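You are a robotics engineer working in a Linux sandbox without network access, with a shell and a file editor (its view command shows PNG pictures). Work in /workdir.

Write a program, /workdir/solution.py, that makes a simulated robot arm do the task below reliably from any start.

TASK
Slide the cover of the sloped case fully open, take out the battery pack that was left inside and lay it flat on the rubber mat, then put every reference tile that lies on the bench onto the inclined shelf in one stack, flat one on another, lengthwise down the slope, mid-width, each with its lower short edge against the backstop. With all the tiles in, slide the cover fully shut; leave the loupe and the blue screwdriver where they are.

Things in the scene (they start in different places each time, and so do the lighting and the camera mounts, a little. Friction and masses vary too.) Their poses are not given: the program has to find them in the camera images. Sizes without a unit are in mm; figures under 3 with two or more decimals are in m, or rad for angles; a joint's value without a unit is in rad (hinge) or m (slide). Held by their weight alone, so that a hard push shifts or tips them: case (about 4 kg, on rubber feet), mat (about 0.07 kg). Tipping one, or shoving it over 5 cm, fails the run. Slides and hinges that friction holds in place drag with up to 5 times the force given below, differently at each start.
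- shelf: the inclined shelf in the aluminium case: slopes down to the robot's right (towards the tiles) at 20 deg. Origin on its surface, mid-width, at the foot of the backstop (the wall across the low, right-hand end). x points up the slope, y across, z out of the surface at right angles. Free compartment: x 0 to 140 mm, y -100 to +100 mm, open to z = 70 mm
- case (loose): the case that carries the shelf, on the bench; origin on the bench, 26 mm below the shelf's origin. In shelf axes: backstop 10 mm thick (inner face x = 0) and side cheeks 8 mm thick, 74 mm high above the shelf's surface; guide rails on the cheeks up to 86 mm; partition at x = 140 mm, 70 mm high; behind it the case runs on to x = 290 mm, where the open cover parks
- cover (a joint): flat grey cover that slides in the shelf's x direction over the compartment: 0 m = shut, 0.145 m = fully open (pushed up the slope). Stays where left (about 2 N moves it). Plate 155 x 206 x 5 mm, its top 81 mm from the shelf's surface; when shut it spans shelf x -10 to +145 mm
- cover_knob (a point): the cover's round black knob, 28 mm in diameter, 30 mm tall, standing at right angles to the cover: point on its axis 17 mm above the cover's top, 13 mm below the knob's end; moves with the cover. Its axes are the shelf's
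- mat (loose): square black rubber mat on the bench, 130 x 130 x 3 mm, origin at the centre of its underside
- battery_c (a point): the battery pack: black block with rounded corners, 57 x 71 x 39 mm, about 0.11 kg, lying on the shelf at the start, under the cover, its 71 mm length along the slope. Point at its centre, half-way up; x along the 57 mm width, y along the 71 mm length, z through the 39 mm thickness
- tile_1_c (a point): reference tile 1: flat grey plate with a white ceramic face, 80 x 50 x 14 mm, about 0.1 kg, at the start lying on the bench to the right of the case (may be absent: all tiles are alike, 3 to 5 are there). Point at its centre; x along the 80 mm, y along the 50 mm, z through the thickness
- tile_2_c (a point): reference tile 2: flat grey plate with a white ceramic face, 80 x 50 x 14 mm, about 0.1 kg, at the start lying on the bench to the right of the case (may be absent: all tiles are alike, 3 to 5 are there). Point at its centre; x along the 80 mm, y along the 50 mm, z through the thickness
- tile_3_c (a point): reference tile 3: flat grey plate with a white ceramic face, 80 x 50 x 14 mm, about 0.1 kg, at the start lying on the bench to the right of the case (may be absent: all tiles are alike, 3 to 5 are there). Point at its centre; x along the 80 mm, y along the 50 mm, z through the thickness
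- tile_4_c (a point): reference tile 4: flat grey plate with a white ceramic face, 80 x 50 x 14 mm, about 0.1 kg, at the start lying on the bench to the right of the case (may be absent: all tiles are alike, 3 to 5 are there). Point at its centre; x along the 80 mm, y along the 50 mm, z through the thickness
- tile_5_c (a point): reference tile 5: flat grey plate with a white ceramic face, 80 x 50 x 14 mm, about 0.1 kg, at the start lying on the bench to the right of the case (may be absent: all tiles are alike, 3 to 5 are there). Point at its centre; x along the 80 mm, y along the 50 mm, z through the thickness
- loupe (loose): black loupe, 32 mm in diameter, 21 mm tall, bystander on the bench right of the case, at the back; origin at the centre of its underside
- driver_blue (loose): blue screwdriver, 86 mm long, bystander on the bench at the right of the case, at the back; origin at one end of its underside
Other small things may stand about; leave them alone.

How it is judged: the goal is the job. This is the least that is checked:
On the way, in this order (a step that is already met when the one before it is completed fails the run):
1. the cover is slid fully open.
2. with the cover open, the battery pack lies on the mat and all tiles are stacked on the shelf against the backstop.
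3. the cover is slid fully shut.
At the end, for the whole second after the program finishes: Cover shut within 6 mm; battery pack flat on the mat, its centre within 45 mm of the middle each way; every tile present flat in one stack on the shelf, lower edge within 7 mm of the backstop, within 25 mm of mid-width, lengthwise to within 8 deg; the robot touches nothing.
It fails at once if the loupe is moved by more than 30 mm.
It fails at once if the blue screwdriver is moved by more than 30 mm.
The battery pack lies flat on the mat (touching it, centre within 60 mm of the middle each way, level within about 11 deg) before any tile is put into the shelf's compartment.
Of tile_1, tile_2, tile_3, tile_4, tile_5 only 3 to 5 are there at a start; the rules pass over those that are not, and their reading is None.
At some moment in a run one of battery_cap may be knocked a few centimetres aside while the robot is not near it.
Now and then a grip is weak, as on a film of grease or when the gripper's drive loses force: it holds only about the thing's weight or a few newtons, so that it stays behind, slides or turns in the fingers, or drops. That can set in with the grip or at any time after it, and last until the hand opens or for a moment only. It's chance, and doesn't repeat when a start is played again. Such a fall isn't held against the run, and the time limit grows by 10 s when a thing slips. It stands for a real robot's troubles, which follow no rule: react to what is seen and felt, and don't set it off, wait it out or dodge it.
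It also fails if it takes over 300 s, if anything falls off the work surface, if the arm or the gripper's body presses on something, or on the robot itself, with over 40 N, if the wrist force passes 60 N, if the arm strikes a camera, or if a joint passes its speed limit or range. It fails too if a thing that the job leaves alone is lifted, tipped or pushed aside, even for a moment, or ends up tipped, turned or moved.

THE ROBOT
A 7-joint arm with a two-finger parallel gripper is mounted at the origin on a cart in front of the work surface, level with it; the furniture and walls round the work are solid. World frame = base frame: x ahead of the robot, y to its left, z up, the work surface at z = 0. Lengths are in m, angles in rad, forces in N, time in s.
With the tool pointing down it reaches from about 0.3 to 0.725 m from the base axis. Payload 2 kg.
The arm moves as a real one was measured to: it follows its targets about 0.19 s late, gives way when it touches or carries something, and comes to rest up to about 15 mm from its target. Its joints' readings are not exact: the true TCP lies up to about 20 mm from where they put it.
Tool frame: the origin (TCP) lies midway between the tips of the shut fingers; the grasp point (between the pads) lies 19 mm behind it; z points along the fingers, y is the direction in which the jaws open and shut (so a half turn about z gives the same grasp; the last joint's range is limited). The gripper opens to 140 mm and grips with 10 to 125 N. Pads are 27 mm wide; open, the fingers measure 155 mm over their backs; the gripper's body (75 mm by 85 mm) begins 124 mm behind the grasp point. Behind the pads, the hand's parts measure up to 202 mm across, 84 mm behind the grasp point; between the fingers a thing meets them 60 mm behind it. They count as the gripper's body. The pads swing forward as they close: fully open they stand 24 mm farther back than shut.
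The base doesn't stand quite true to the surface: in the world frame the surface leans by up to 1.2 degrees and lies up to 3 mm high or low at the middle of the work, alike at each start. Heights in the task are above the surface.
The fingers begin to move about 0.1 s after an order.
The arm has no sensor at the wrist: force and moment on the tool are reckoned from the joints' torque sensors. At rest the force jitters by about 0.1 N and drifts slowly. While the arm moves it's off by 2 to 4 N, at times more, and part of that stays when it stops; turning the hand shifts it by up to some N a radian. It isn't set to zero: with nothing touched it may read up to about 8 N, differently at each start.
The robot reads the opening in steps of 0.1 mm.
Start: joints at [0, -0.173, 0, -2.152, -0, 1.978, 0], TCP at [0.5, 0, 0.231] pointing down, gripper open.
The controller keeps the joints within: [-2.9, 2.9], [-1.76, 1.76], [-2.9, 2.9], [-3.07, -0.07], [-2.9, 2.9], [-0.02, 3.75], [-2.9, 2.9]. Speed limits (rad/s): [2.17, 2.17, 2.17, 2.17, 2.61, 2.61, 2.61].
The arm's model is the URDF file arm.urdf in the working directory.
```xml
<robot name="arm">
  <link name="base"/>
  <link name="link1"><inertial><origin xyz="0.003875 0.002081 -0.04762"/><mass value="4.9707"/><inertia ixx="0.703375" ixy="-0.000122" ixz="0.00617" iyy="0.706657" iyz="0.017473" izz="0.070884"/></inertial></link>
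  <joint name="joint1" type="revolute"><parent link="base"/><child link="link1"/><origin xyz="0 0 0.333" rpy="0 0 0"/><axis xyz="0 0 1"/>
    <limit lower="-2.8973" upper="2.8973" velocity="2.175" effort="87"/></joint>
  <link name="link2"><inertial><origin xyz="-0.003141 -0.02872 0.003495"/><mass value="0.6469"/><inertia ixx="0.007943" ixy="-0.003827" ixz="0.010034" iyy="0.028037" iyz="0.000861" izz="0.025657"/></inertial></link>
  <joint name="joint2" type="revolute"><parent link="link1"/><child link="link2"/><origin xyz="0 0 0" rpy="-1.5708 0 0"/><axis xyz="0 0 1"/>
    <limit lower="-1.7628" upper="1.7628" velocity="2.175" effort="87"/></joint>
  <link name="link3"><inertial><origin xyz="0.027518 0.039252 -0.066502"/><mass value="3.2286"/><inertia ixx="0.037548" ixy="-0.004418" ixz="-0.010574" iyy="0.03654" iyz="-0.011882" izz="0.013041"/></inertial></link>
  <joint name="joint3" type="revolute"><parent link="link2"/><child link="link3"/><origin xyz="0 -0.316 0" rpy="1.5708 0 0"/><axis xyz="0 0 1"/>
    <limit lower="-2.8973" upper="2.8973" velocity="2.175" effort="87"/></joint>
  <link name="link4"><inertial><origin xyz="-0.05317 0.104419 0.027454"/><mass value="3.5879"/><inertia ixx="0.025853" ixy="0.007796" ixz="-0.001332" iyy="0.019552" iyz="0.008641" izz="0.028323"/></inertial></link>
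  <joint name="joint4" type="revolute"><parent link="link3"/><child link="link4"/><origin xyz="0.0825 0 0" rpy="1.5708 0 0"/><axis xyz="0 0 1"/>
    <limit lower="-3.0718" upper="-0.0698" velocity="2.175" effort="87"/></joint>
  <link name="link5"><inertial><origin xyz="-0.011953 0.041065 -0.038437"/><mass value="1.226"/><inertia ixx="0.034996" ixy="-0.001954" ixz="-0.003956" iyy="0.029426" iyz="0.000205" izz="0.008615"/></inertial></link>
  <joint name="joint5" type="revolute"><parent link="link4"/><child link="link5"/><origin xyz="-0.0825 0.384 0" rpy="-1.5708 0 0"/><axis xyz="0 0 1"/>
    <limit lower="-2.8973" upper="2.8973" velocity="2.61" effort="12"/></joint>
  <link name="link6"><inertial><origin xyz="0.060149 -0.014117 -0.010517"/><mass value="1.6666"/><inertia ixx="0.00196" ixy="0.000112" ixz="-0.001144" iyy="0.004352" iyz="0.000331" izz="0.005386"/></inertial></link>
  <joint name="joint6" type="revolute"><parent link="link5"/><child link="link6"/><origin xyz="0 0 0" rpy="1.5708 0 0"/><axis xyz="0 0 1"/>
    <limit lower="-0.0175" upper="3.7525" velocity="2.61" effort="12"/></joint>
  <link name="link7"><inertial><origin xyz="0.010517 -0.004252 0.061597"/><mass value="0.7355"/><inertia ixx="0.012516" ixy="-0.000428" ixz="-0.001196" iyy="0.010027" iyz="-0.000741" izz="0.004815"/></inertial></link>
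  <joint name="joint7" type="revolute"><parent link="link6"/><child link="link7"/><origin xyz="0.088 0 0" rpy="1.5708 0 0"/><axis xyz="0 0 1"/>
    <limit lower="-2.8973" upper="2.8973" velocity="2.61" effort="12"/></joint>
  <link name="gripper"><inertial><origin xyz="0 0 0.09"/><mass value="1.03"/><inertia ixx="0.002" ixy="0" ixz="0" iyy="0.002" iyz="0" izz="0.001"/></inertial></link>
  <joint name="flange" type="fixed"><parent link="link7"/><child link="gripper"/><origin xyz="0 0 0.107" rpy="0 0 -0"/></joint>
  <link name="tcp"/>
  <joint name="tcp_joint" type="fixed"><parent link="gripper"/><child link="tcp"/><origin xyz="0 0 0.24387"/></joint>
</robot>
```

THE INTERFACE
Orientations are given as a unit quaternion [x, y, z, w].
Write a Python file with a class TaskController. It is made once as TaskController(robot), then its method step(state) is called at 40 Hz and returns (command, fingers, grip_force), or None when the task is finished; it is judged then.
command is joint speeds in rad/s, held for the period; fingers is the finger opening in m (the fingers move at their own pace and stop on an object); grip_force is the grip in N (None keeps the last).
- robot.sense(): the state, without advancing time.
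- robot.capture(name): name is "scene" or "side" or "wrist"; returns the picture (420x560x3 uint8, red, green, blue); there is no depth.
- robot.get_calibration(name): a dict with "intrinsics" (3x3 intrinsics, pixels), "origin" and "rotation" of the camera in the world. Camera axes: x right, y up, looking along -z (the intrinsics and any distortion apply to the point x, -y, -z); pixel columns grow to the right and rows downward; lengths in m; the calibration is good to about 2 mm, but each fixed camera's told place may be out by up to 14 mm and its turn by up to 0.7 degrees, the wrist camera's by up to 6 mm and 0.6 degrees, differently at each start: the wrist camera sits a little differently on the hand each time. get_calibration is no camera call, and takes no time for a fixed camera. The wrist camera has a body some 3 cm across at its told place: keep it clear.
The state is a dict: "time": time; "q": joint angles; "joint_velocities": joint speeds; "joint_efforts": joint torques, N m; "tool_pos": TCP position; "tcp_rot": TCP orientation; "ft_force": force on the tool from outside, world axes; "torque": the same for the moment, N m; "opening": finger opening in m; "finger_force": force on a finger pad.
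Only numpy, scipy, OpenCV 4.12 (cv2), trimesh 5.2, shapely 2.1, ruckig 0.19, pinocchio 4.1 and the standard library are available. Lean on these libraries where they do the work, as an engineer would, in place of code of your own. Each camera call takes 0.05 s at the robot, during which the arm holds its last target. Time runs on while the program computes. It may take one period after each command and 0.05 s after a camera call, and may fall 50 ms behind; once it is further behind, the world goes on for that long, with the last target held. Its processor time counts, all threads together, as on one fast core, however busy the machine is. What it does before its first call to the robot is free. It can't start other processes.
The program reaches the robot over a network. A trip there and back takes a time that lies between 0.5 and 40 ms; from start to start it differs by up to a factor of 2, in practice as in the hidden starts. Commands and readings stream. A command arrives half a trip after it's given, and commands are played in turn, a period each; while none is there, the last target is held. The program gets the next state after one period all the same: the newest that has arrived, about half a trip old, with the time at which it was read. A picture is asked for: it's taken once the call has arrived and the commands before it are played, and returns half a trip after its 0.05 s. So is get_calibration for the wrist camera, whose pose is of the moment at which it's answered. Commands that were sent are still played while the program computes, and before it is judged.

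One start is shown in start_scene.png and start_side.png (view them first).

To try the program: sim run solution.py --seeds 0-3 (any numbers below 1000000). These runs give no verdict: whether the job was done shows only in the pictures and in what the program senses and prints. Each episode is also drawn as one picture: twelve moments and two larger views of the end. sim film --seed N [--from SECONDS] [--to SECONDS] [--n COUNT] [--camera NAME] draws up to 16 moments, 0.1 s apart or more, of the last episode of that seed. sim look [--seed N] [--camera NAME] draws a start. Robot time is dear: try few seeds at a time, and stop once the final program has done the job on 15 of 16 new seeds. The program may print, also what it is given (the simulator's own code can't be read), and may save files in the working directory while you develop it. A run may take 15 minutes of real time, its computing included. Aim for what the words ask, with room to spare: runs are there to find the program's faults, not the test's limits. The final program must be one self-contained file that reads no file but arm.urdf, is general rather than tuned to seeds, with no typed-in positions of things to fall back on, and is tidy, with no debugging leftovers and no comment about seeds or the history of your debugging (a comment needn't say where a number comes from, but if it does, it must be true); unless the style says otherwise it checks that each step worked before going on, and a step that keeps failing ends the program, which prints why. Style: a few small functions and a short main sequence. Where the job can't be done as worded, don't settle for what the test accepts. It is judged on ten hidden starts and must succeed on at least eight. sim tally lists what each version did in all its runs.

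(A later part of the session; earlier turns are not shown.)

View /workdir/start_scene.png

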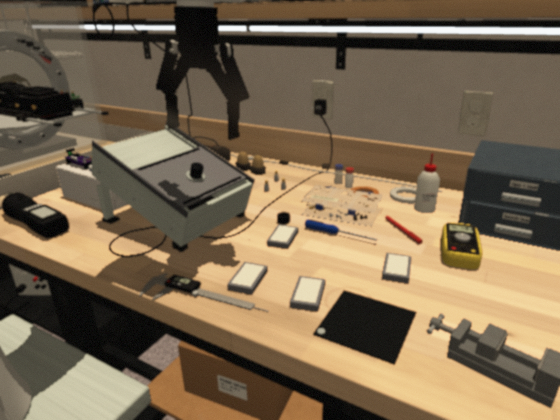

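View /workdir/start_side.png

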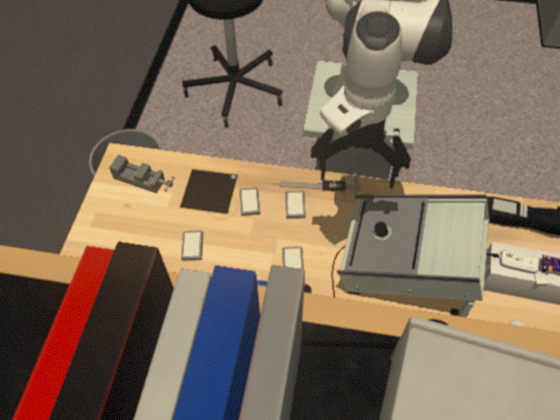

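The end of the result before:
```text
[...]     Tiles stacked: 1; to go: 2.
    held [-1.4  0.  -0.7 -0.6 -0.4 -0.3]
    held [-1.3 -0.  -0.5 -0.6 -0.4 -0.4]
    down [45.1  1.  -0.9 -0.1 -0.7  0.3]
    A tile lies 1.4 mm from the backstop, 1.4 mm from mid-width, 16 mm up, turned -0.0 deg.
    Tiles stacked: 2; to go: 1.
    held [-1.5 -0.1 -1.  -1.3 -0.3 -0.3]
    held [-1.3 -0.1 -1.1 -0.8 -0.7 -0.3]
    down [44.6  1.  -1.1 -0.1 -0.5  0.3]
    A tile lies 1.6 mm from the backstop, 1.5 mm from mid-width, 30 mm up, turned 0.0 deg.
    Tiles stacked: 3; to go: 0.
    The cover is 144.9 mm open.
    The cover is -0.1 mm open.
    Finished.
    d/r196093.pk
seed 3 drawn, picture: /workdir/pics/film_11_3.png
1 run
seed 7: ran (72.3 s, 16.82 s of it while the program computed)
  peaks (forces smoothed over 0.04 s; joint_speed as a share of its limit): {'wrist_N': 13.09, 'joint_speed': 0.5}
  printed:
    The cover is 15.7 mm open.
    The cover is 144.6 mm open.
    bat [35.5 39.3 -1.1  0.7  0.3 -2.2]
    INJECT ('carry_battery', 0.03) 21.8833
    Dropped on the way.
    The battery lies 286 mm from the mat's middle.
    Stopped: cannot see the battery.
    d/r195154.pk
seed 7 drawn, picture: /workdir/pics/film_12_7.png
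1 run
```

```bash
cd /workdir; python show.py d/r195154.pk | tail -32; python show.py d/r195154.pk 'range(4,15)'; cat > t.py <<'E'
import pickle
from p1 import *
from viz import *
R=pickle.load(open('d/r196093.pk','rb'))
sh=[f[1][0][1] for v in R['views'] for f in v[4] if len(f[0])==152][-1]
t=float([e for e in R['ev'] if 'touch5' in e][-1].split()[0])
for s,q,o in R['log'][::3]:
    if t-1.2<s['time']<t+2.2: print(round(s['time'],2),(inv(sh)@np.r_[s['tool_pos'],1])[:3]*1000,sh[:3,:3].T@s['ft_force'],s['opening'])
E
python t.py
```

View /workdir/a.png

```text
2.8 v1 get_bearings find64 1.00 [ 418.6 -385.6    8.1   -0.1   -0.2    3. ]
6.0 v2 measure_case find84 0.87 [551.8  36.7  43.8  -1.1 -19.8  86.3]
6.0 v2 measure_case find68 0.82 [550.9  21.7  38.9  -1.1 -19.8  86.3]; 0.68 [549.1 -10.8  27.3  -1.1 -19.8  86.4]
8.2    touch12 False [550.3  58.7 146.8  19.8  -0.8  -4.2] left [1.3 0.5 0. ] dF [-0.2 -2.4 -1.7] op 60.0 ff 0
11.0    touch20 False [558.9 169.3 189.2  19.8  -1.1  -4.5] left [-0.6 11.6  2. ] dF [ 0.6 -4.3 -1. ] op 25.2 ff 41
12.3    touch7 True [559.9 183.7 194.7  19.5  -1.1  -4.6] left [ 0.8 34.7 10.1] dF [ 1.1 -6.6 -2.7] op 25.2 ff 41
15.0 v3 measure_case find84 0.81 [559.2 157.3  87.2  -1.2 -19.9  86.2]
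15.0 v3 measure_case find68 0.84 [550.8  21.6  38.2  -1.3 -19.9  86.4]
17.6 v4 unload_battery find64 0.81 [513.8  58.2  48.5   0.2 -19.7  84. ]
20.4    touch8 False [512.6  51.8  65.5   0.4  20.  -96.1] left [ 0.4  0.6 -1. ] dF [ 1.5  0.8 -0.5] op 75.0 ff 0
28.6 v5 unload_battery find64 
29.7 v6 stack_tiles find152 0.45 [547.8  21.7  36.1  -1.3 -20.   86.6]
32.5 v7 find_battery find64 1.00 [ 413.5 -386.6    6.1   -0.2   -0.3    3.2]; 0.50 [ 415.7 -423.9    6.4   -0.    -0.2    3.2]
32.5 v7 find_battery find98 
32.5 v7 find_battery find64 
36.6 v8 find_battery find98 
36.6 v8 find_battery find64 
40.4 v9 find_battery find98 
40.4 v9 find_battery find64 
44.2 v10 find_battery find98 
44.2 v10 find_battery find64 0.88 [547.7 -93.1   8.2  -0.    0.2 130.2]
49.5    touch8 False [547.7 -92.7  24.6   0.1  -0.1  40.3] left [-0.1 -0.4 -0.6] dF [-0.5  0.6  1.2] op 89.0 ff 0
53.9    touch6 True [ 413.5 -385.    24.7   -0.1   -0.1    3.3] left [  0.1  -1.6 -28.6] dF [-0.4  1.2  8.5] op 68.6 ff 44
57.0 v11 find_battery find64 1.00 [ 413.1 -386.5    6.    -0.2   -0.3    3.1]
57.0 v11 find_battery find98 
57.0 v11 find_battery find64 
61.1 v12 find_battery find98 
61.1 v12 find_battery find64 
64.9 v13 find_battery find98 
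64.9 v13 find_battery find64 
68.7 v14 find_battery find98 
68.7 v14 find_battery find64 
163.07 [48.6  1.  37.3] [-2.3 -0.5  0.5] 0.047594
163.15 [47.9  1.  35.4] [-1.  -1.1 -1.1] 0.047594
163.22 [47.4  0.9 34.5] [-1.6 -1.1 -1.5] 0.047594
163.3 [47.4  0.9 34.4] [-1.8 -1.1 -0.1] 0.047594
163.38 [47.3  0.9 34.4] [-1.4 -1.  -0.2] 0.047594
163.45 [47.1  0.9 34.5] [-0.8 -1.4 -0.8] 0.047594
163.53 [46.5  0.9 34.7] [-0.1 -0.9 -0.5] 0.047594
163.6 [45.6  0.8 35. ] [-0.1 -1.6  0.6] 0.047594
163.68 [44.4  0.8 35.4] [ 0.2 -1.6  0.2] 0.047594
163.75 [43.2  0.8 35.7] [ 1.5 -1.4 -0.4] 0.047594
163.82 [43.2  0.7 35.7] [ 1.  -0.6 -0.2] 0.047594
163.9 [43.1  0.8 35.6] [ 1.6 -0.6 -0.3] 0.047594
163.97 [42.9  0.8 35.5] [ 2.4 -0.7  0.8] 0.047594
164.05 [42.8  0.8 35.5] [ 3.1 -1.1  0.6] 0.047594
164.12 [42.7  0.7 35.4] [ 4.4 -0.9  0.8] 0.047594
164.2 [42.6  0.8 35.3] [ 6.2 -0.7  1. ] 0.047594
164.28 [43.1  0.7 35.3] [ 0.6 -1.  -0.8] 0.047594
164.35 [43.1  0.8 35.3] [-0.1 -0.5 -1.3] 0.047594
164.43 [43.1  0.8 35.2] [ 0.5 -0.5 -1.2] 0.047594
164.5 [43.1  1.  35. ] [ 1.1 -0.5 -0.9] 0.047594
164.57 [43.1  1.2 34.4] [ 0.3 -1.5 -0.8] 0.047594
164.65 [43.1  1.3 33.2] [-0.1 -1.5  0.2] 0.047594
164.72 [43.2  1.3 31.7] [-0.2 -0.6  1.8] 0.047594
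164.8 [43.2  1.4 29.9] [0.8 0.3 1.7] 0.047594
164.88 [43.2  1.4 28.2] [1.3 1.9 8.5] 0.047594
164.95 [43.2  1.1 28.2] [2.5 1.6 4.7] 0.047594
165.03 [43.2  1.1 28.2] [2.8 1.  5.7] 0.047594
165.1 [43.1  1.1 28.1] [3.3 1.9 6.9] 0.047594
165.18 [43.1  1.1 28. ] [3.2 2.  8.2] 0.047594
165.25 [43.1  1.1 28. ] [3.3 2.5 9.6] 0.047594
165.32 [43.2  0.9 28.2] [2.3 1.9 3.9] 0.047594
165.4 [43.2  0.9 28.2] [-0.  -0.1  2.4] 0.063706
165.47 [43.2  0.9 28.2] [-0.2  0.   2.1] 0.067946
165.55 [43.2  0.9 28.2] [-0.1  0.3  1.9] 0.067946
165.62 [43.2  0.9 28.2] [-0.1  0.3  1.5] 0.067946
165.7 [43.2  0.9 28.2] [-0.2  0.2  1.7] 0.067946
165.78 [43.2  0.9 28.2] [-0.3  0.4  1.6] 0.067946
165.85 [42.8  0.5 29. ] [-1.   0.1  0.6] 0.067946
165.93 [42.6 -0.2 32.3] [-1.5  0.9 -1. ] 0.067946
166.0 [42.7 -0.1 39.4] [-1.8  0.3 -2.1] 0.067946
166.07 [42.7 -0.  50.5] [-1.6 -2.3 -2.4] 0.067946
166.15 [42.6 -0.3 64.7] [-2.1 -1.1 -1.7] 0.067946
166.22 [42.6 -0.9 79.7] [-2.7 -0.2  0.2] 0.067946
166.3 [42.8 -1.1 93.3] [-3.2  0.4  0.5] 0.067946
166.38 [ 43.1  -0.9 103.7] [-1.3 -1.5  0.6] 0.067946
```

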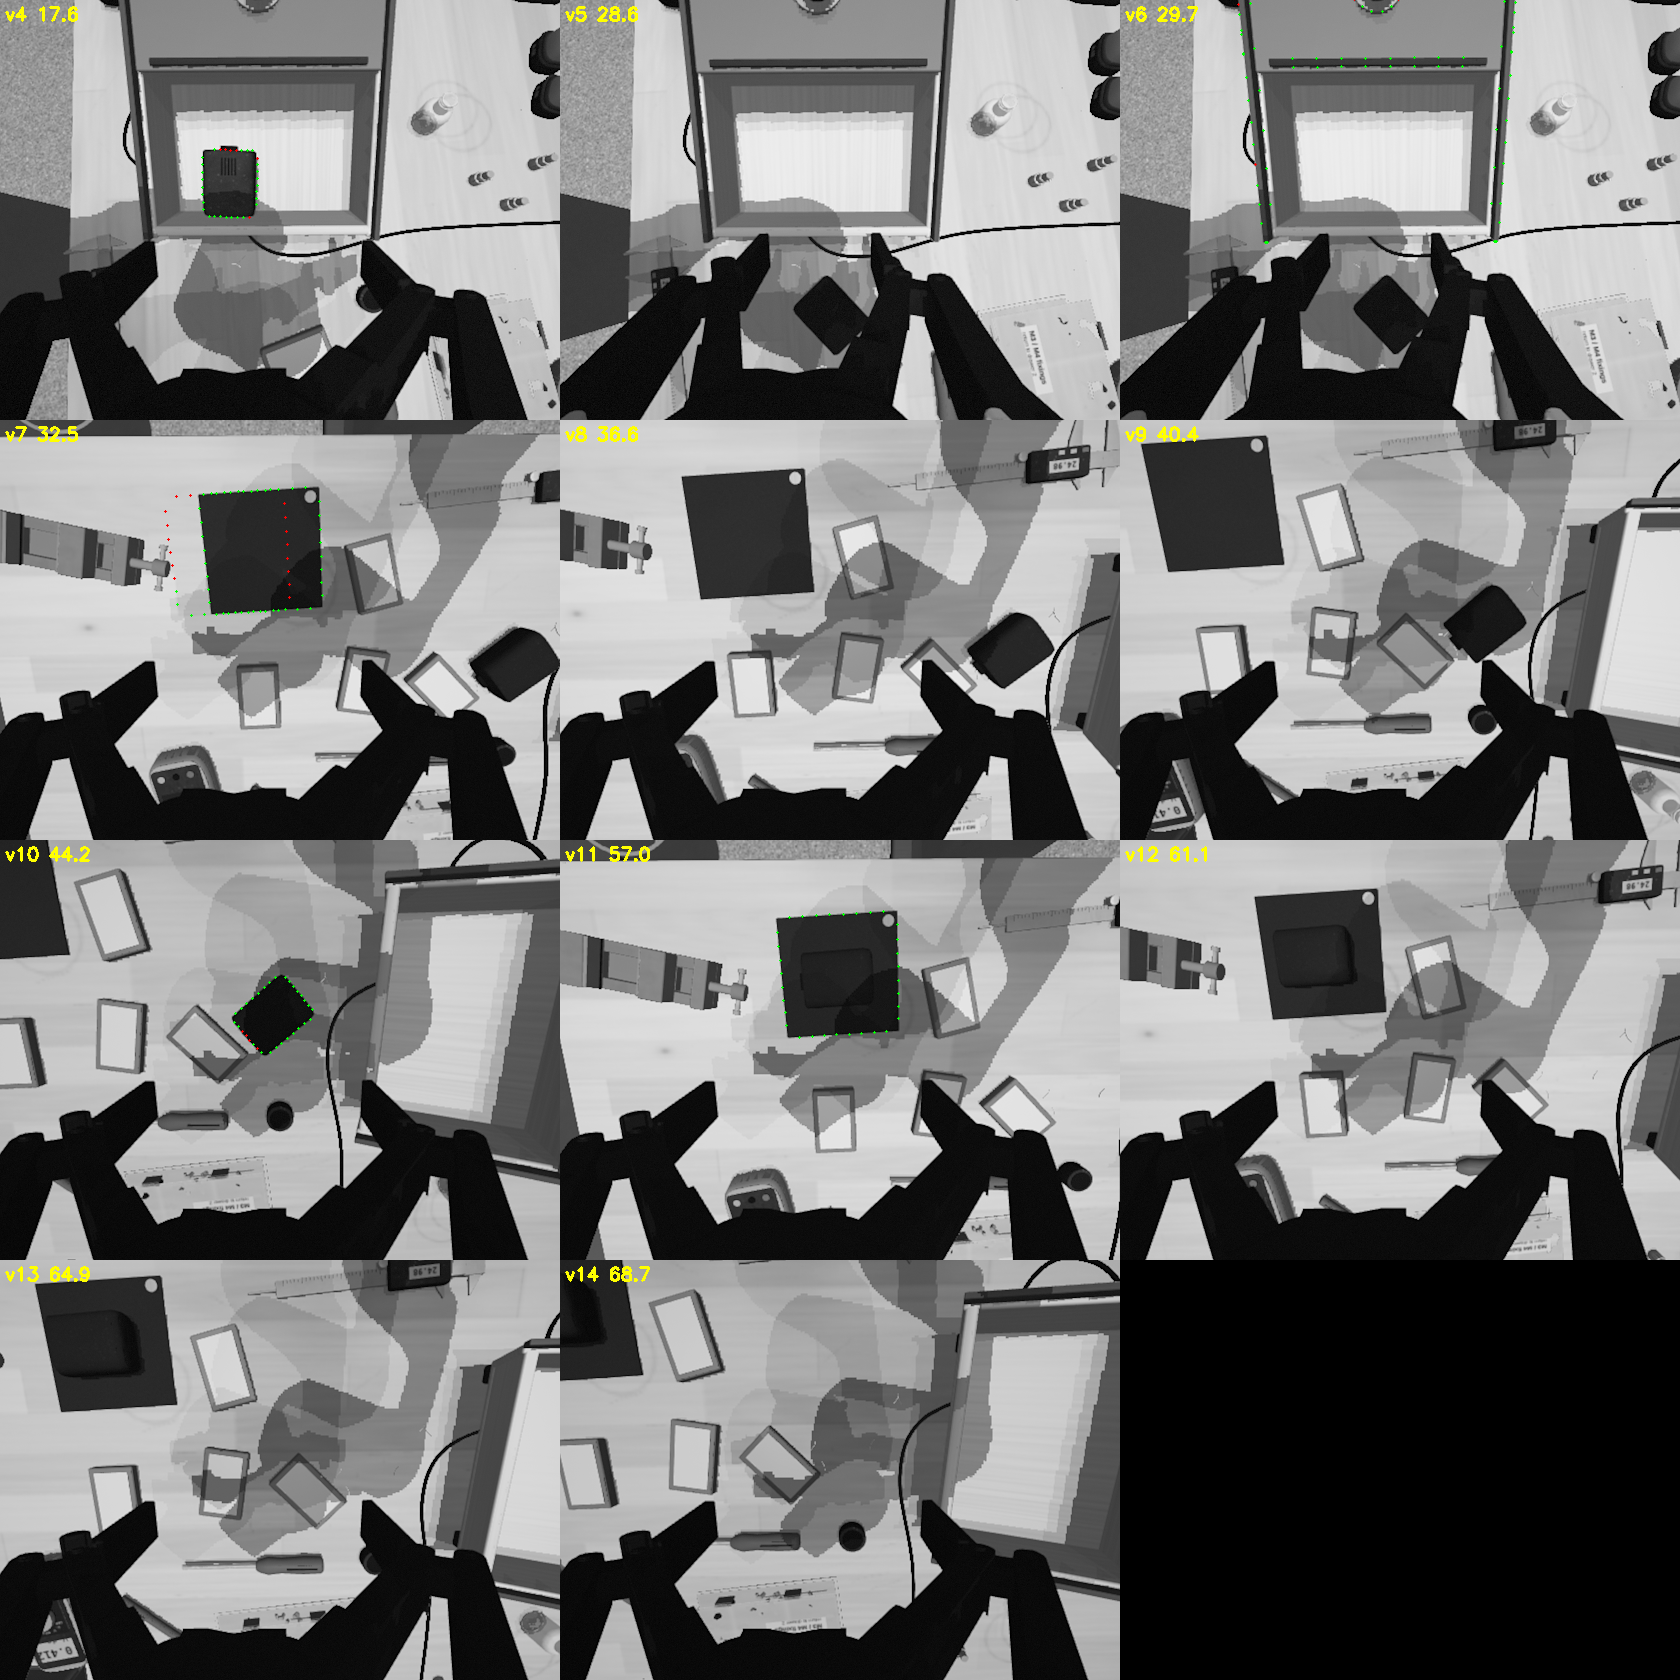

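```bash
cd /workdir; python - <<'E'
s=open('p1.py').read()
s=s.replace('''    def match(self''','''    def erase(self, T, size):
        """Disregard from now on the outline of a thin rectangle at pose T."""
        pixel = np.int32(np.rint(self.project(np.stack([corners(*size)] * 3, 1), T)[0]))
        outline = cv2.polylines(np.zeros(self.grey.shape, np.uint8), [pixel], False, 1, 5) > 0
        self.field[outline, :2] = self.near_edge[:, outline] = 0

    def match(self''')
open('p1.py','w').write(s)
E
cat > t.py <<'E'
import pickle
from p1 import *
from viz import *
for f,l in ((195154,range(7,15)),(196093,range(7,11)),(183752,(8,15)),(183343,(8,14))):
  R=pickle.load(open(f'd/r{f}.pk','rb'))
  for i in l:
    p,K,c,t,fs=R['views'][i]; V=View([p[1][...,None]]*p[0],K,c)
    if len(fs[0][0])==64: mat=fs[0][1][0][1]
    V.erase(mat,MAT); pl=fs[-1][2][0]
    print(f,i,*[[f'{s:.2f} {fmt(T)[[0,1,5]]}' for s,T in V.find(m,pl,(.12,.12),yaws(0,354,6),.3,20,height=.001)[:2]] for m in (BATTERY_EDGES,BATTERY_OUTLINE)])
E
OMP_NUM_THREADS=1 python t.py
```

```text
195154 7 [] ['0.53 [ 436.2 -275.3   14.5]', '0.47 [ 376.8 -293.9   91.7]']
195154 8 ['0.36 [ 562.4 -265.1   -8.4]', '0.32 [ 438.2 -259.9   14.8]'] ['0.72 [ 562.2 -265.6   -7.4]', '0.47 [ 437.6 -260.4   14.7]']
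195154 9 ['0.31 [ 446.9 -251.1   14.5]'] ['0.75 [544.1 -95.  130.4]', '0.69 [ 565.4 -268.6  170.9]']
195154 10 ['0.38 [547.8 -93.2 130.1]'] ['0.88 [547.7 -93.1 130.3]', '0.44 [ 583.3 -172.1   45.1]']
195154 11 ['0.39 [ 416.  -389.1   94.2]'] ['0.72 [ 415.9 -388.2   93.9]', '0.44 [ 440.1 -274.8   14.8]']
195154 12 ['0.41 [ 419.1 -390.2   94.2]', '0.35 [ 437.8 -260.8   14.1]'] ['0.75 [ 419.1 -389.8   94. ]', '0.69 [ 562.  -265.    -8.1]']
195154 13 [] ['0.72 [ 565.  -268.5  170.9]', '0.72 [ 578.4 -173.8   45.5]']
195154 14 [] ['0.47 [615.8  -3.7  -0.3]', '0.47 [567.3  -2.   -2.9]']
196093 7 [] ['0.44 [ 524.6 -333.6    1.4]', '0.41 [ 489.  -284.1   58.8]']
196093 8 ['0.64 [ 494.1 -192.   120.1]'] ['0.62 [ 496.7 -190.3  116.7]', '0.50 [ 552.8 -396.5   76.1]']
196093 9 ['0.85 [ 418.1 -398.2   87. ]', '0.55 [ 419.7 -361.5  -91.8]'] ['0.72 [ 417.8 -399.2   87.5]', '0.50 [ 448.5 -400.1   89.2]']
196093 10 ['0.31 [ 385.1 -367.  -117.6]'] ['0.50 [ 565.1 -385.3  166. ]', '0.47 [ 378.7 -364.4   84.4]']
183752 8 ['0.66 [ 435.6 -451.4  155.7]'] ['0.69 [ 437.3 -452.4  155.3]', '0.47 [ 525.3 -357.1    0.5]']
183752 15 ['0.72 [ 428.9 -392.4  -85.2]', '0.57 [ 432.5 -429.7   96. ]'] ['0.56 [ 433.3 -389.9   94.5]', '0.47 [ 525.1 -357.2    0.5]']
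183343 8 ['0.81 [ 419.3 -389.8  175.2]', '0.61 [ 382.5 -387.9   -0.6]'] ['0.56 [ 420.8 -390.1   -3.9]', '0.50 [ 450.7 -327.3   99.1]']
183343 14 ['0.81 [ 465.2 -421.7  178.4]', '0.45 [ 430.4 -419.    -5.2]'] ['0.66 [ 465.5 -421.5   -1.8]', '0.47 [ 432.8 -276.2    9.6]']
```

```bash
cd /workdir; python - <<'E'
s=open('p3.py').read()
a=s.index('        for model, least in ((BATTERY_EDGES'); b=s.index('                return found[0][1], mat')
s=s[:a]+'''            view.erase(mat, MAT)
        upside_down = (BATTERY_OUTLINE, 0.06, 0.6) if part == 0 else (BATTERY_OUTLINE, 0.12, 0.8)
        for model, span, least in ((BATTERY_EDGES, 0.12, 0.5), upside_down):
            if found := view.find(model, spot, (span, span), yaws(0, 354, 6), least,
                                  tries=20, height=0.001):
'''+s[b:]
s=s.replace("if abs(y) < 0.04:","if abs(y) < 0.046:").replace("z=-0.016","z=-0.018")
open('p3.py','w').write(s)
E
cat p1.py p2.py p3.py p4.py hooks.py > dev.py
(cat dev.py inj.py; echo "DROPS=[('place_tile',-.06),('place_tile',-.04),('place_tile',-.02)]") > devA.py
(sed 's/abs(y) < 0.046/abs(y) < 0.02/' dev.py; cat inj.py; echo "DROPS=[('place_tile',.06),('place_tile',.03),('place_tile',.0)]") > devB.py
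sim run devA.py --seeds 4 > A.log & sim run devB.py --seeds 7 > B.log; wait; cat A.log B.log
```

```text
seed 4: ran (278.81 s, 75.21 s of it while the program computed)
  peaks (forces smoothed over 0.04 s; joint_speed as a share of its limit): {'wrist_N': 14.31, 'joint_speed': 0.5}
  printed:
    The cover is 17.5 mm open.
    The cover is 145.0 mm open.
    bat [36.9 -1.3 -1.2  0.   0.2 -1.9]
    Tiles stacked: 0; to go: 4.
    held [-2.2  0.2 -0.2  0.1 -0.2 -0.5]
    INJECT ('place_tile', -0.06) 48.175
    The tile slipped.
    Tiles stacked: 0; to go: 4.
    held [-3.  -0.  -1.9  0.   1.5 -0.4]
    INJECT ('place_tile', -0.04) 72.6833
    The tile slipped.
    Tiles stacked: 0; to go: 3.
    held [-1.5  0.2 -0.5 -0.  -0.2 -0.6]
    INJECT ('place_tile', -0.02) 99.125
    The tile slipped.
    A tile lies -14.1 mm from the backstop, -38.0 mm from mid-width, 0 mm up, turned -89.9 deg.
    Tiles stacked: 0; to go: 3.
    The grip failed.
    A tile lies -14.0 mm from the backstop, -37.9 mm from mid-width, 0 mm up, turned -89.9 deg.
    Tiles stacked: 0; to go: 3.
    The grip failed.
    A tile lies -14.0 mm from the backstop, -37.8 mm from mid-width, 1 mm up, turned -90.0 deg.
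    Tiles stacked: 0; to go: 3.
    The grip failed.
    A tile lies -14.0 mm from the backstop, -37.7 mm from mid-width, 1 mm up, turned -89.9 deg.
    Tiles stacked: 0; to go: 3.
    The grip failed.
    A tile lies -14.1 mm from the backstop, -37.6 mm from mid-width, 0 mm up, turned 89.9 deg.
    Tiles stacked: 0; to go: 3.
    The grip failed.
    A tile lies -14.1 mm from the backstop, -37.6 mm from mid-width, 0 mm up, turned -90.0 deg.
    Tiles stacked: 0; to go: 3.
    The grip failed.
    A tile lies -14.1 mm from the backstop, -37.5 mm from mid-width, 0 mm up, turned -89.9 deg.
    Tiles stacked: 0; to go: 3.
    The grip failed.
    A tile lies -14.0 mm from the backstop, -37.4 mm from mid-width, 0 mm up, turned -89.9 deg.
    Tiles stacked: 0; to go: 3.
    The grip failed.
    Stopped: could not stack the tiles.
    d/r201275.pk
seed 4 drawn, picture: /workdir/pics/film_13_4.png
1 run
seed 7: ran (206.88 s, 24.22 s of it while the program computed)
  peaks (forces smoothed over 0.04 s; joint_speed as a share of its limit): {'wrist_N': 14.19, 'joint_speed': 0.5}
  printed:
    The cover is 15.8 mm open.
    The cover is 144.7 mm open.
    bat [35.5 39.3 -1.   0.7  0.3 -2.3]
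    bat [35.5 -1.4 -1.1  0.   0.2 -2.1]
    Tiles stacked: 0; to go: 4.
    held [ 0.4  0.1 -1.  -0.3 -0.7  0.2]
    INJECT ('place_tile', 0.06) 55.925
    The tile slipped.
    A tile lies 1.4 mm from the backstop, 7.1 mm from mid-width, 1 mm up, turned -1.6 deg.
    Tiles stacked: 1; to go: 3.
    held [-0.8  0.2 -0.5  0.3 -0.4  0. ]
    INJECT ('place_tile', 0.03) 76.5583
    The tile slipped.
    A tile lies 1.9 mm from the backstop, 2.7 mm from mid-width, 15 mm up, turned 2.5 deg.
    Tiles stacked: 2; to go: 2.
    held [ 0.5  0.1 -1.1 -0.2 -0.2  0.2]
    INJECT ('place_tile', 0.0) 97.7833
    The tile slipped.
    A tile lies -14.6 mm from the backstop, 4.5 mm from mid-width, 42 mm up, turned -5.7 deg.
    Tiles stacked: 2; to go: 2.
    held [ 3.  -0.5 -8.5 -1.6 -5.5  3.4]
    held [  4.7   0.6   8.7   3.  -30.5   1.8]
    The tile slipped.
    A tile lies 1.9 mm from the backstop, 2.8 mm from mid-width, 14 mm up, turned 2.6 deg.
    Tiles stacked: 2; to go: 2.
    held [ 0.3  0.1 -1.  -0.1 -0.7  0. ]
    held [ 0.6 -0.2 -1.1 -1.  -1.2  0.1]
    down [44.8  0.  -0.9 -0.2 -0.8  0.1]
    A tile lies 1.1 mm from the backstop, -0.1 mm from mid-width, 28 mm up, turned -0.1 deg.
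    Tiles stacked: 3; to go: 1.
    held [-0.9  0.2 -0.6 -0.1  0.  -0.1]
    held [-0.3 -0.1 -1.2 -0.5 -0.8  0.1]
    down [42.7  0.5  0.3 -0.1 -0.5  0. ]
    A tile lies 1.3 mm from the backstop, 0.3 mm from mid-width, 42 mm up, turned -0.1 deg.
    Tiles stacked: 4; to go: 0.
    The cover is 144.9 mm open.
    The cover is -0.1 mm open.
    Finished.
    d/r200488.pk
seed 7 drawn, picture: /workdir/pics/film_14_7.png
1 run
```

```bash
cd /workdir; python show.py d/r201275.pk | grep -v 'find[0-9]* $' | awk '$1>50 && $1<125' | cut -c1-200; python show.py d/r201275.pk '[14,18,19,20,24,25,26,27,28]'; python show.py d/r200488.pk | grep -v 'find[0-9]* $' | awk '$1>97 && $1<130' | cut -c1-200
```

View /workdir/a.png

```text
52.2 v12 stack_tiles find152 0.47 [556.5   6.2  37.   -1.2 -19.9  84.5]
55.0 v13 find_battery find64 1.00 [ 417.5 -394.3    6.7   -0.1   -0.3   -3. ]; 0.53 [ 415.6 -431.1    6.5    0.    -0.2   -2.9]; 0.53 [ 419.  -363.6    6.    -0.1   -0.2   -3.2]
55.0 v13 find_battery find98 0.80 [ 419.5 -395.6   10.8    0.3    0.1  175.9]; 0.54 [ 383.1 -393.2   10.6   -0.2    0.    -3.1]
58.5 v14 count_tiles find64 1.00 [ 576.7 -403.4   13.2    0.2    0.1  -12.9]; 1.00 [ 581.1 -272.3   12.9    0.5    0.6   15.6]; 0.96 [ 425.5 -140.3    7.1   -0.9   -0.9    3.4]
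58.5 v14 count_tiles find64 1.00 [ 581.4 -274.3   13.5   -9.     1.5   15.1]; 0.96 [ 425.7 -140.2    7.    -0.4   -2.     3.1]; 0.88 [ 575.  -403.1   18.7  -11.5    2.6  -15.3]
58.5 v14 count_tiles find48 1.00 [ 546.2 -100.7    5.9   -0.5   -0.5  -91.1]; 1.00 [ 577.  -403.9   10.9    0.1   -0.   -13. ]; 1.00 [ 425.6 -140.3    6.6    0.1   -0.2    3.5]; 1.00 [ 581.2 -272.2   
66.7 v15 pick_tile find48 0.96 [548.4 -92.9  10.5  -0.4  -0.5 -91. ]
68.5    touch8 False [548.2 -92.9  15.5  -0.1   0.1 -90.7] left [ 0.2 -0.  -0.3] dF [0.1 0.3 2.3] op 68.1 ff 0
69.5    touch6 True [548.4 -93.1   5.9  -0.    0.1 -90.7] left [ -0.    0.2 -15.7] dF [-3.1  0.3  6.1] op 67.9 ff 3
71.7 v16 tile_in_hand find48 0.75 [548.3 -91.1  44.4   0.    1.4 -91. ]
76.8 v18 stack_tiles find152 0.46 [556.5   6.1  37.   -1.1 -19.9  84.5]
79.7 v19 find_battery find64 1.00 [ 417.5 -394.4    6.8   -0.1   -0.2   -3. ]; 0.53 [ 415.6 -431.1    6.7    0.1   -0.2   -3. ]; 0.53 [ 419.1 -363.6    6.1   -0.1   -0.2   -3.1]
79.7 v19 find_battery find98 0.84 [ 419.6 -395.7   10.8    0.3    0.1  175.9]; 0.54 [ 383.2 -393.3   10.6   -0.2   -0.1   -3.1]
83.2 v20 count_tiles find64 1.00 [ 576.6 -403.4   13.5    0.2    0.2  -12.9]; 1.00 [ 581.1 -272.3   12.6    0.5    0.6   15.6]; 0.96 [ 425.5 -140.3    6.9   -1.    -0.8    3.4]
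83.2 v20 count_tiles find64 1.00 [ 581.4 -274.4   13.3   -9.2    1.4   15. ]; 0.96 [ 425.7 -140.4    7.1   -1.1   -2.     3.1]; 0.94 [ 575.6 -403.2   16.8   -7.9    1.9  -14.5]
83.2 v20 count_tiles find48 1.00 [ 577.  -403.9   11.     0.    -0.   -13.1]; 1.00 [ 425.6 -140.4    6.7    0.    -0.2    3.6]; 1.00 [ 581.1 -272.3   12.1    0.4   -0.    15.6]
91.6 v21 pick_tile find64 0.98 [ 425.7 -132.7   12.    -0.9    0.9    3.9]
93.4    touch8 False [ 425.8 -132.2   15.2    0.2    0.     3.8] left [-0.  -0.5  0. ] dF [-0.9 -0.3 -0.3] op 68.1 ff 0
94.3    touch6 True [ 426.1 -132.4    4.3    0.2   -0.     3.8] left [ -0.3  -0.2 -14.2] dF [-0.7  1.8  6.7] op 68.1 ff 6
96.5 v22 tile_in_hand find64 0.85 [ 424.5 -133.3   44.4   -0.    -0.2    2.9]
103.0 v24 stack_tiles find152 0.47 [556.6   6.2  36.9  -1.1 -19.8  84.5]
105.8 v25 find_battery find64 1.00 [ 417.5 -394.4    6.7   -0.1   -0.2   -3. ]; 0.56 [ 419.  -363.6    5.9   -0.1   -0.2   -3.1]; 0.53 [ 415.6 -431.1    6.7    0.    -0.2   -3. ]
105.8 v25 find_battery find98 0.84 [ 419.5 -395.7   10.8    0.3    0.1  175.8]; 0.55 [ 382.9 -393.4   10.6   -0.2    0.    -2.8]
109.3 v26 count_tiles find64 1.00 [ 576.7 -403.4   13.3    0.2    0.2  -12.9]; 1.00 [ 581.1 -272.3   12.9    0.5    0.5   15.6]
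109.3 v26 count_tiles find64 1.00 [ 581.4 -274.3   13.5   -9.1    1.4   15.1]; 0.90 [ 575.2 -402.6   18.5   -8.7    2.5  -14.8]
109.3 v24 count_tiles find48 0.96 [596.6  26.4  46.8  20.3  -0.7  -5.7]
109.3 v26 count_tiles find48 1.00 [ 577.  -403.9   10.9    0.    -0.1  -13.1]; 1.00 [ 581.2 -272.3   12.1    0.4   -0.    15.6]
117.4 v27 pick_tile find48 1.00 [597.2  27.2  44.9  19.7   0.1  -5.6]
119.1    touch8 False [596.6  23.7  52.8  19.8  -0.9  -6.2] left [ 0.2  0.9 -0.7] dF [-0.  -0.2 -0. ] op 68.1 ff 0
120.5    touch6 True [597.7  28.7  39.   19.9  -1.   -6.1] left [  0.4   4.3 -10.4] dF [-4.  -1.5  5.8] op 68.1 ff 4
101.7 v25 stack_tiles find152 0.46 [547.8  21.9  36.2  -1.4 -20.   86.6]
104.5 v26 find_battery find64 1.00 [ 413.6 -386.4    6.3   -0.2   -0.3    3.1]; 0.72 [ 415.7 -423.4    6.7   -0.1   -0.3    3.2]; 0.53 [ 411.8 -355.3    6.7   -0.    -0.3    3.2]
104.5 v26 find_battery find98 0.82 [ 415.2 -387.7    9.8    0.3    0.1 -177.8]; 0.58 [ 378.4 -389.7    9.5   -0.1   -0.1    4.7]
108.0 v27 count_tiles find64 1.00 [ 586.3 -395.2   13.2    0.6    0.6    1.6]
108.0 v25 count_tiles find64 0.69 [542.9  31.7  84.3  13.8 -27.3  80.4]
108.0 v27 count_tiles find64 0.96 [ 583.5 -393.2   23.6  -14.7    5.2   -1.2]
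116.2 v28 pick_tile find64 0.62 [544.6  34.4  91.2  12.5 -29.7  80.6]
117.4    touch8 False [543.6  33.6  91.6  -0.8  20.  -99.4] left [ 1.   0.8 -0.3] dF [-0.5  0.8  1.8] op 68.1 ff 0
119.0 v29 tile_in_hand find64 0.54 [540.8  22.  114.5  -1.3  14.6 -95.8]
120.7 v30 tile_in_hand find64 0.75 [548.3  49.5 157.5   4.9 -10.6 -92.4]
125.7    touch6 True [ 574.2 -154.9   30.1    0.1   -0.1   16.7] left [ -0.2  -0.5 -32. ] dF [-0.1 -0.4  6. ] op 49.0 ff 39
129.9 v31 stack_tiles find152 0.45 [547.8  22.   36.1  -1.4 -20.   86.6]
```

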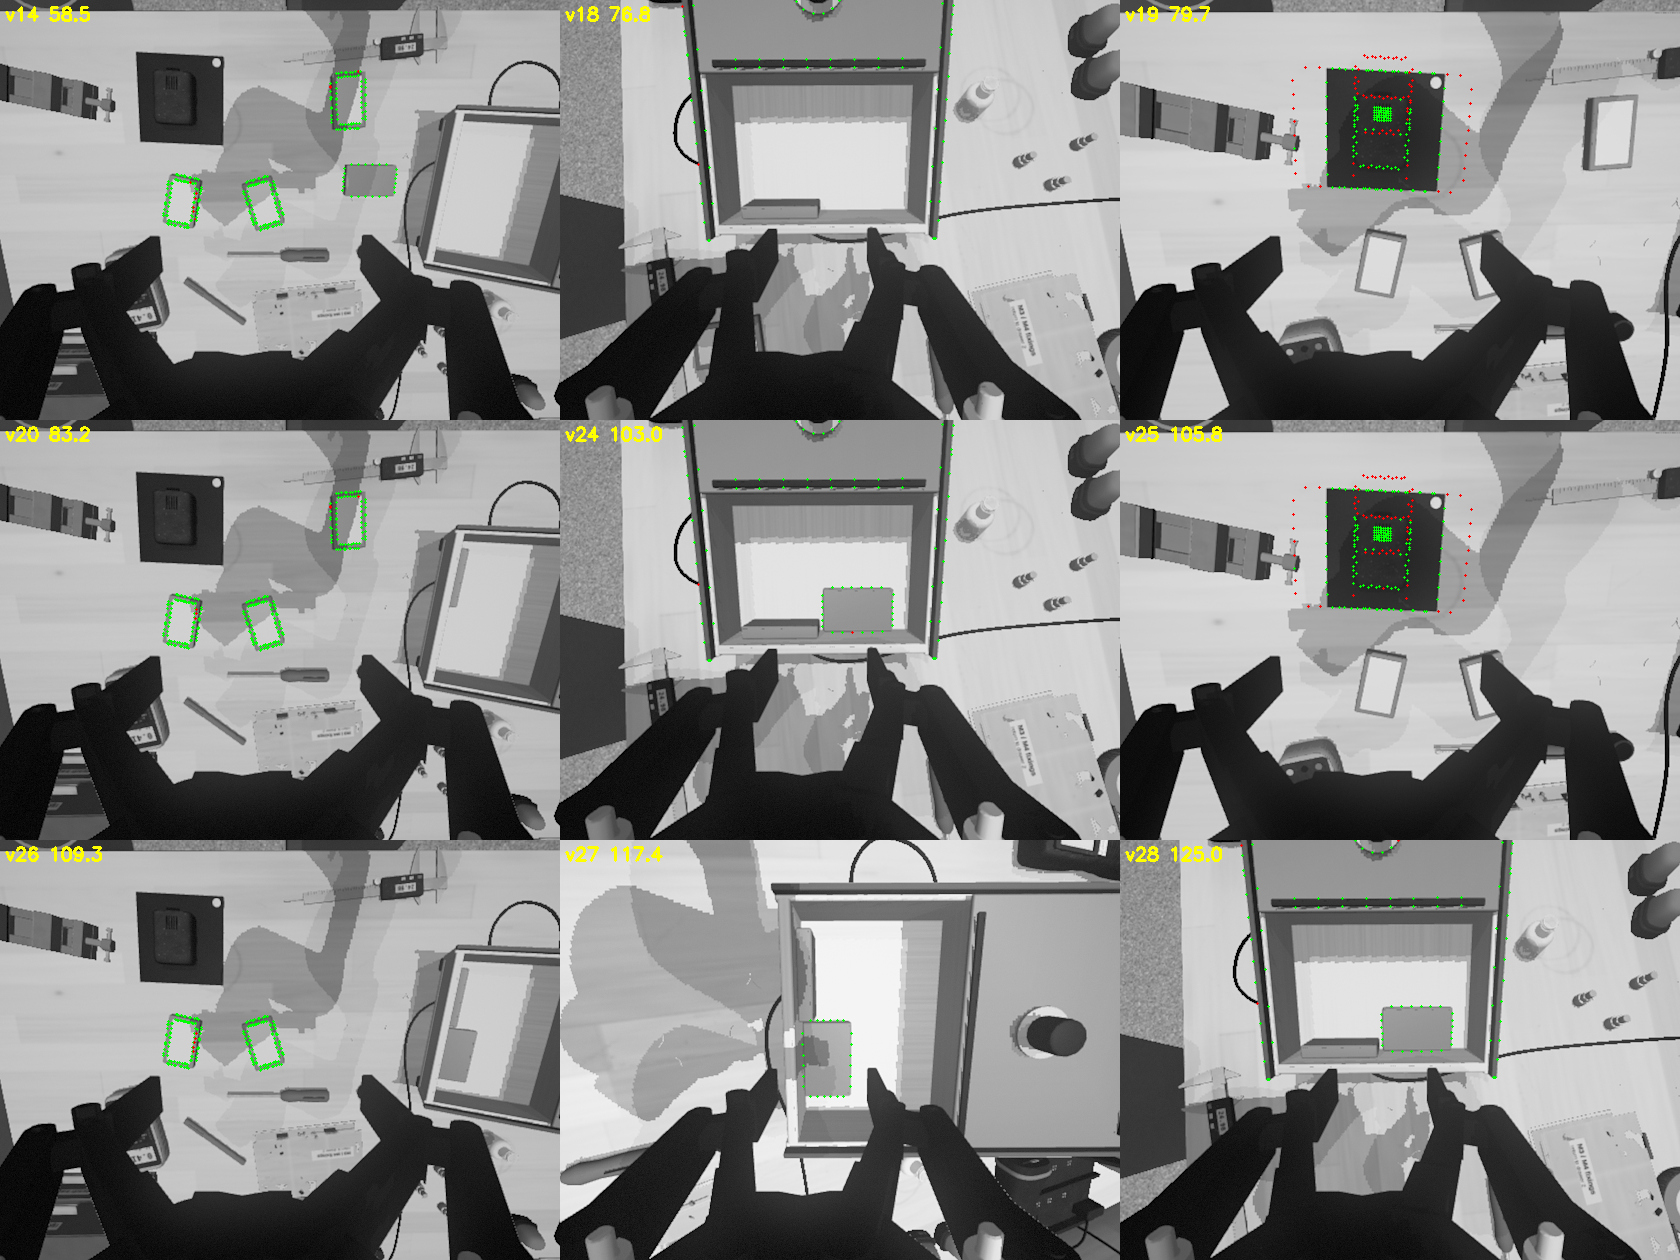

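```bash
cd /workdir; python - <<'E'
import re
s=''.join(open(f'p{i}.py').read() for i in (1,2,3,4))
s=''.join(l for l in s.splitlines(True) if 'fmt(' not in l)
def rep(a,b):
    global s
    assert a in s,a
    s=s.replace(a,b)
rep('''((TILE_EDGES, flat, 0.05), (TILE_EDGES, leaning, 0.3),
                               (PLATE_EDGES, flat, 0.05))''','''((TILE_EDGES, flat, 0.05), (PLATE_EDGES, flat, 0.05),
                               (TILE_EDGES, leaning, 0.3))''')
rep("fell against something, or face down","fell face down, or against something")
rep("turns, 0.66, tilt","turns, 0.64, tilt"); rep("> 0.035 for other","> 0.045 for other")
rep("over_compartment(case), shots=2","over_compartment(case), shots=4")
rep("found += [(*f, bench) for f in","found += [(*f, bench)\n                  for f in")
rep('''            if norm(gap(before, self.hand)[:3]) < 0.0007 and norm(self.state["joint_velocities"]) < 0.012:''','''            drift, speed = norm(gap(before, self.hand)[:3]), norm(self.state["joint_velocities"])
            if drift < 0.0007 and speed < 0.012:''')
rep('''self.intrinsics, self.mount = np.float32(told["intrinsics"]), inv''','''self.intrinsics = np.float32(told["intrinsics"])
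        self.mount = inv''')
rep("0.039), (0.0195 + s","0.039),\n           (0.0195 + s")
rep("(x right, y down, z ahead); more of them show fainter edges.","(x right, y down, z ahead); several show fainter edges.")
open('solution.py','w').write(s)
E
awk 'length>100' solution.py; wc -l solution.py; sed -n '325,410p' solution.py; cat solution.py hooks.py > dev.py; time sim run solution.py --seeds 101-104
```

```text
663 solution.py
    def look(self, *goals, shots=1):
        """Move through the goals, if any, come to rest and take wrist pictures."""
        if goals:
            yield from self.move(*goals)
        for _ in range(6):
            before = self.hand
            yield from self.hold(0.2)
            drift, speed = norm(gap(before, self.hand)[:3]), norm(self.state["joint_velocities"])
            if drift < 0.0007 and speed < 0.012:
                break
        pictures = [self.robot.capture("wrist") for _ in range(shots)]
        self.state = self.robot.sense()
        return View(pictures, self.intrinsics, self.hand @ self.mount)


# ------------------------------------------------------------------- the task

def attempts(what, count):
    """Loop count times at most; running out of turns ends the program."""
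    yield from range(count)
    raise Failure(f"could not {what}")


def best(found, what):
    if not found:
        raise Failure(f"cannot see {what}")
    return found[0][1]


def raised(hand):
    """The hand drawn back along its fingers until they clear the backstop."""
    return hand @ pose(z=-max(0.02, 0.155 - hand[2, 3]))


def over_case(shelf):
    return shelf @ pose(0.13, -0.075, 0.19) @ JAWS_ALONG


def over_compartment(shelf):
    return shelf @ pose(0, 0, 0.13) @ JAWS_ACROSS


def before_backstop(shelf):
    return shelf @ pose(-0.08, 0, 0.115) @ JAWS_ACROSS


def over_bench(bench):
    return bench @ pose(0.065, 0, 0.27) @ DOWN


def get_bearings(arm):
    """Rough poses of the shelf, the bench to its right and the mat.

    Also corrects the camera's mount by where the camera sees the fingertips."""
    view = yield from arm.look(shots=2)
    shelf = best(view.find(COVER_EDGES, pose(*arm.hand[:2, 3], SHELF_HEIGHT), (0.14, 0.14),
                           yaws(66, 114, 3, pitch=-SLOPE), 0.3), "the case")
    bench = pose(MID_REACH, shelf[1, 3] - 0.03 - BENCH_SPAN[1])
    view = yield from arm.look(bench @ pose(-0.04, 0.03, 0.22) @ DOWN, shots=2)
    fingers = view.find(FINGER_EDGES, arm.hand @ DOWN, (0.012, 0.012), [pose()], 0.6, tilt=0.005)
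    arm.mount = DOWN @ inv(best(fingers, "the fingertips")) @ view.camera
    view.camera = arm.hand @ arm.mount
    mat = best(view.find(MAT_EDGES, bench, BENCH_SPAN, yaws(-45, 40, 5), 0.6), "the mat")
    return shelf, bench @ pose(z=mat[2, 3]), mat


def measure_case(arm, shelf):
    """The shelf's pose and how far the cover is open."""
    arm.opening = 0.14
    view = yield from arm.look(over_case(shelf), shots=2)
    cover = best(view.find(COVER_EDGES, shelf @ pose(0.07), (0.11, 0.02), yaws(-4, 4, 2), 0.5),
                 "the cover")
    case = best(view.find(CASE_EDGES, cover @ pose(-0.07), (0.09, 0), [pose()], 0.5,
                          height=0.001, tilt=0.002), "the case")
    slide = (inv(case) @ cover)[0, 3]
    return view.fit(case_edges(slide), case)[1], slide


def slide_cover(arm, shelf, end):
    """Push the cover by its knob against the stop at `end`; returns the shelf's pose."""
    for attempt in attempts("slide the cover to its stop", 5):
        shelf, slide = yield from measure_case(arm, shelf)
        print(f"The cover is {slide * 1000:.1f} mm open.")
        if abs(slide - end) < 0.003:
            return shelf
        knob = shelf @ pose(KNOB_X + slide, 0, COVER_TOP + 0.008) @ JAWS_ALONG
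seed 101: ran (191.53 s, 18.06 s of it while the program computed)
  peaks (forces smoothed over 0.04 s; joint_speed as a share of its limit): {'wrist_N': 14.03, 'joint_speed': 0.5}
  printed:
    The cover is 17.0 mm open.
    The cover is 144.8 mm open.
    Tiles stacked: 0; to go: 5.
    The battery lies 59 mm from the mat's middle.
    A tile lies 0.9 mm from the backstop, 0.6 mm from mid-width, 2 mm up, turned -0.0 deg.
    Tiles stacked: 1; to go: 4.
    A tile lies 1.2 mm from the backstop, 1.0 mm from mid-width, 14 mm up, turned -0.2 deg.
    Tiles stacked: 2; to go: 3.
    A tile lies 1.1 mm from the backstop, 1.0 mm from mid-width, 30 mm up, turned -0.1 deg.
    Tiles stacked: 3; to go: 2.
    A tile lies 1.1 mm from the backstop, 1.4 mm from mid-width, 42 mm up, turned -0.1 deg.
    Tiles stacked: 4; to go: 1.
    A tile lies 1.2 mm from the backstop, 1.3 mm from mid-width, 56 mm up, turned 0.0 deg.
    Tiles stacked: 5; to go: 0.
    The cover is 145.4 mm open.
    The cover is 0.4 mm open.
    Finished.
seed 102: ran (166.76 s, 15.39 s of it while the program computed)
  peaks (forces smoothed over 0.04 s; joint_speed as a share of its limit): {'wrist_N': 13.82, 'joint_speed': 0.5}
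  printed:
    The cover is 19.7 mm open.
    The cover is 145.1 mm open.
    Tiles stacked: 0; to go: 4.
    A tile lies 1.0 mm from the backstop, -0.6 mm from mid-width, -1 mm up, turned 0.1 deg.
    Tiles stacked: 1; to go: 3.
    The battery lies 43 mm from the mat's middle.
    A tile lies 0.9 mm from the backstop, -0.2 mm from mid-width, 15 mm up, turned 0.0 deg.
    Tiles stacked: 2; to go: 2.
    A tile lies 1.1 mm from the backstop, 0.3 mm from mid-width, 27 mm up, turned 0.0 deg.
    Tiles stacked: 3; to go: 1.
    A tile lies 1.1 mm from the backstop, -0.2 mm from mid-width, 42 mm up, turned -0.1 deg.
    Tiles stacked: 4; to go: 0.
    The cover is 145.4 mm open.
    The cover is 0.3 mm open.
    Finished.
seed 103: ran (73.68 s, 2.12 s of it while the program computed)
  peaks (forces smoothed over 0.04 s; joint_speed as a share of its limit): {'wrist_N': 13.04, 'joint_speed': 0.5}
  printed:
    The cover is 14.4 mm open.
    The cover is 145.0 mm open.
    Stopped: could not take the battery out.
seed 104: ran (168.86 s, 15.37 s of it while the program computed)
  peaks (forces smoothed over 0.04 s; joint_speed as a share of its limit): {'wrist_N': 13.43, 'joint_speed': 0.5}
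  printed:
    The cover is 12.0 mm open.
    The cover is 144.3 mm open.
    The battery lies 83 mm from the mat's middle.
    Tiles stacked: 0; to go: 4.
    A tile lies 1.3 mm from the backstop, -1.9 mm from mid-width, 3 mm up, turned -0.1 deg.
    Tiles stacked: 1; to go: 3.
    A tile lies 1.4 mm from the backstop, -1.3 mm from mid-width, 15 mm up, turned -0.1 deg.
    Tiles stacked: 2; to go: 2.
    A tile lies 1.2 mm from the backstop, -0.8 mm from mid-width, 29 mm up, turned -0.0 deg.
    Tiles stacked: 3; to go: 1.
    A tile lies 1.2 mm from the backstop, -0.3 mm from mid-width, 42 mm up, turned 0.0 deg.
    Tiles stacked: 4; to go: 0.
    The cover is 145.2 mm open.
    The cover is -0.1 mm open.
    Finished.
seed 101 drawn, picture: /workdir/pics/film_18_101.png
seed 102 drawn, picture: /workdir/pics/film_18_102.png
seed 103 drawn, picture: /workdir/pics/film_18_103.png
seed 104 drawn, picture: /workdir/pics/film_18_104.png
4 run

real	3m27.829s
user	0m0.025s
sys	0m0.004s
```

View /workdir/pics/film_18_103.png

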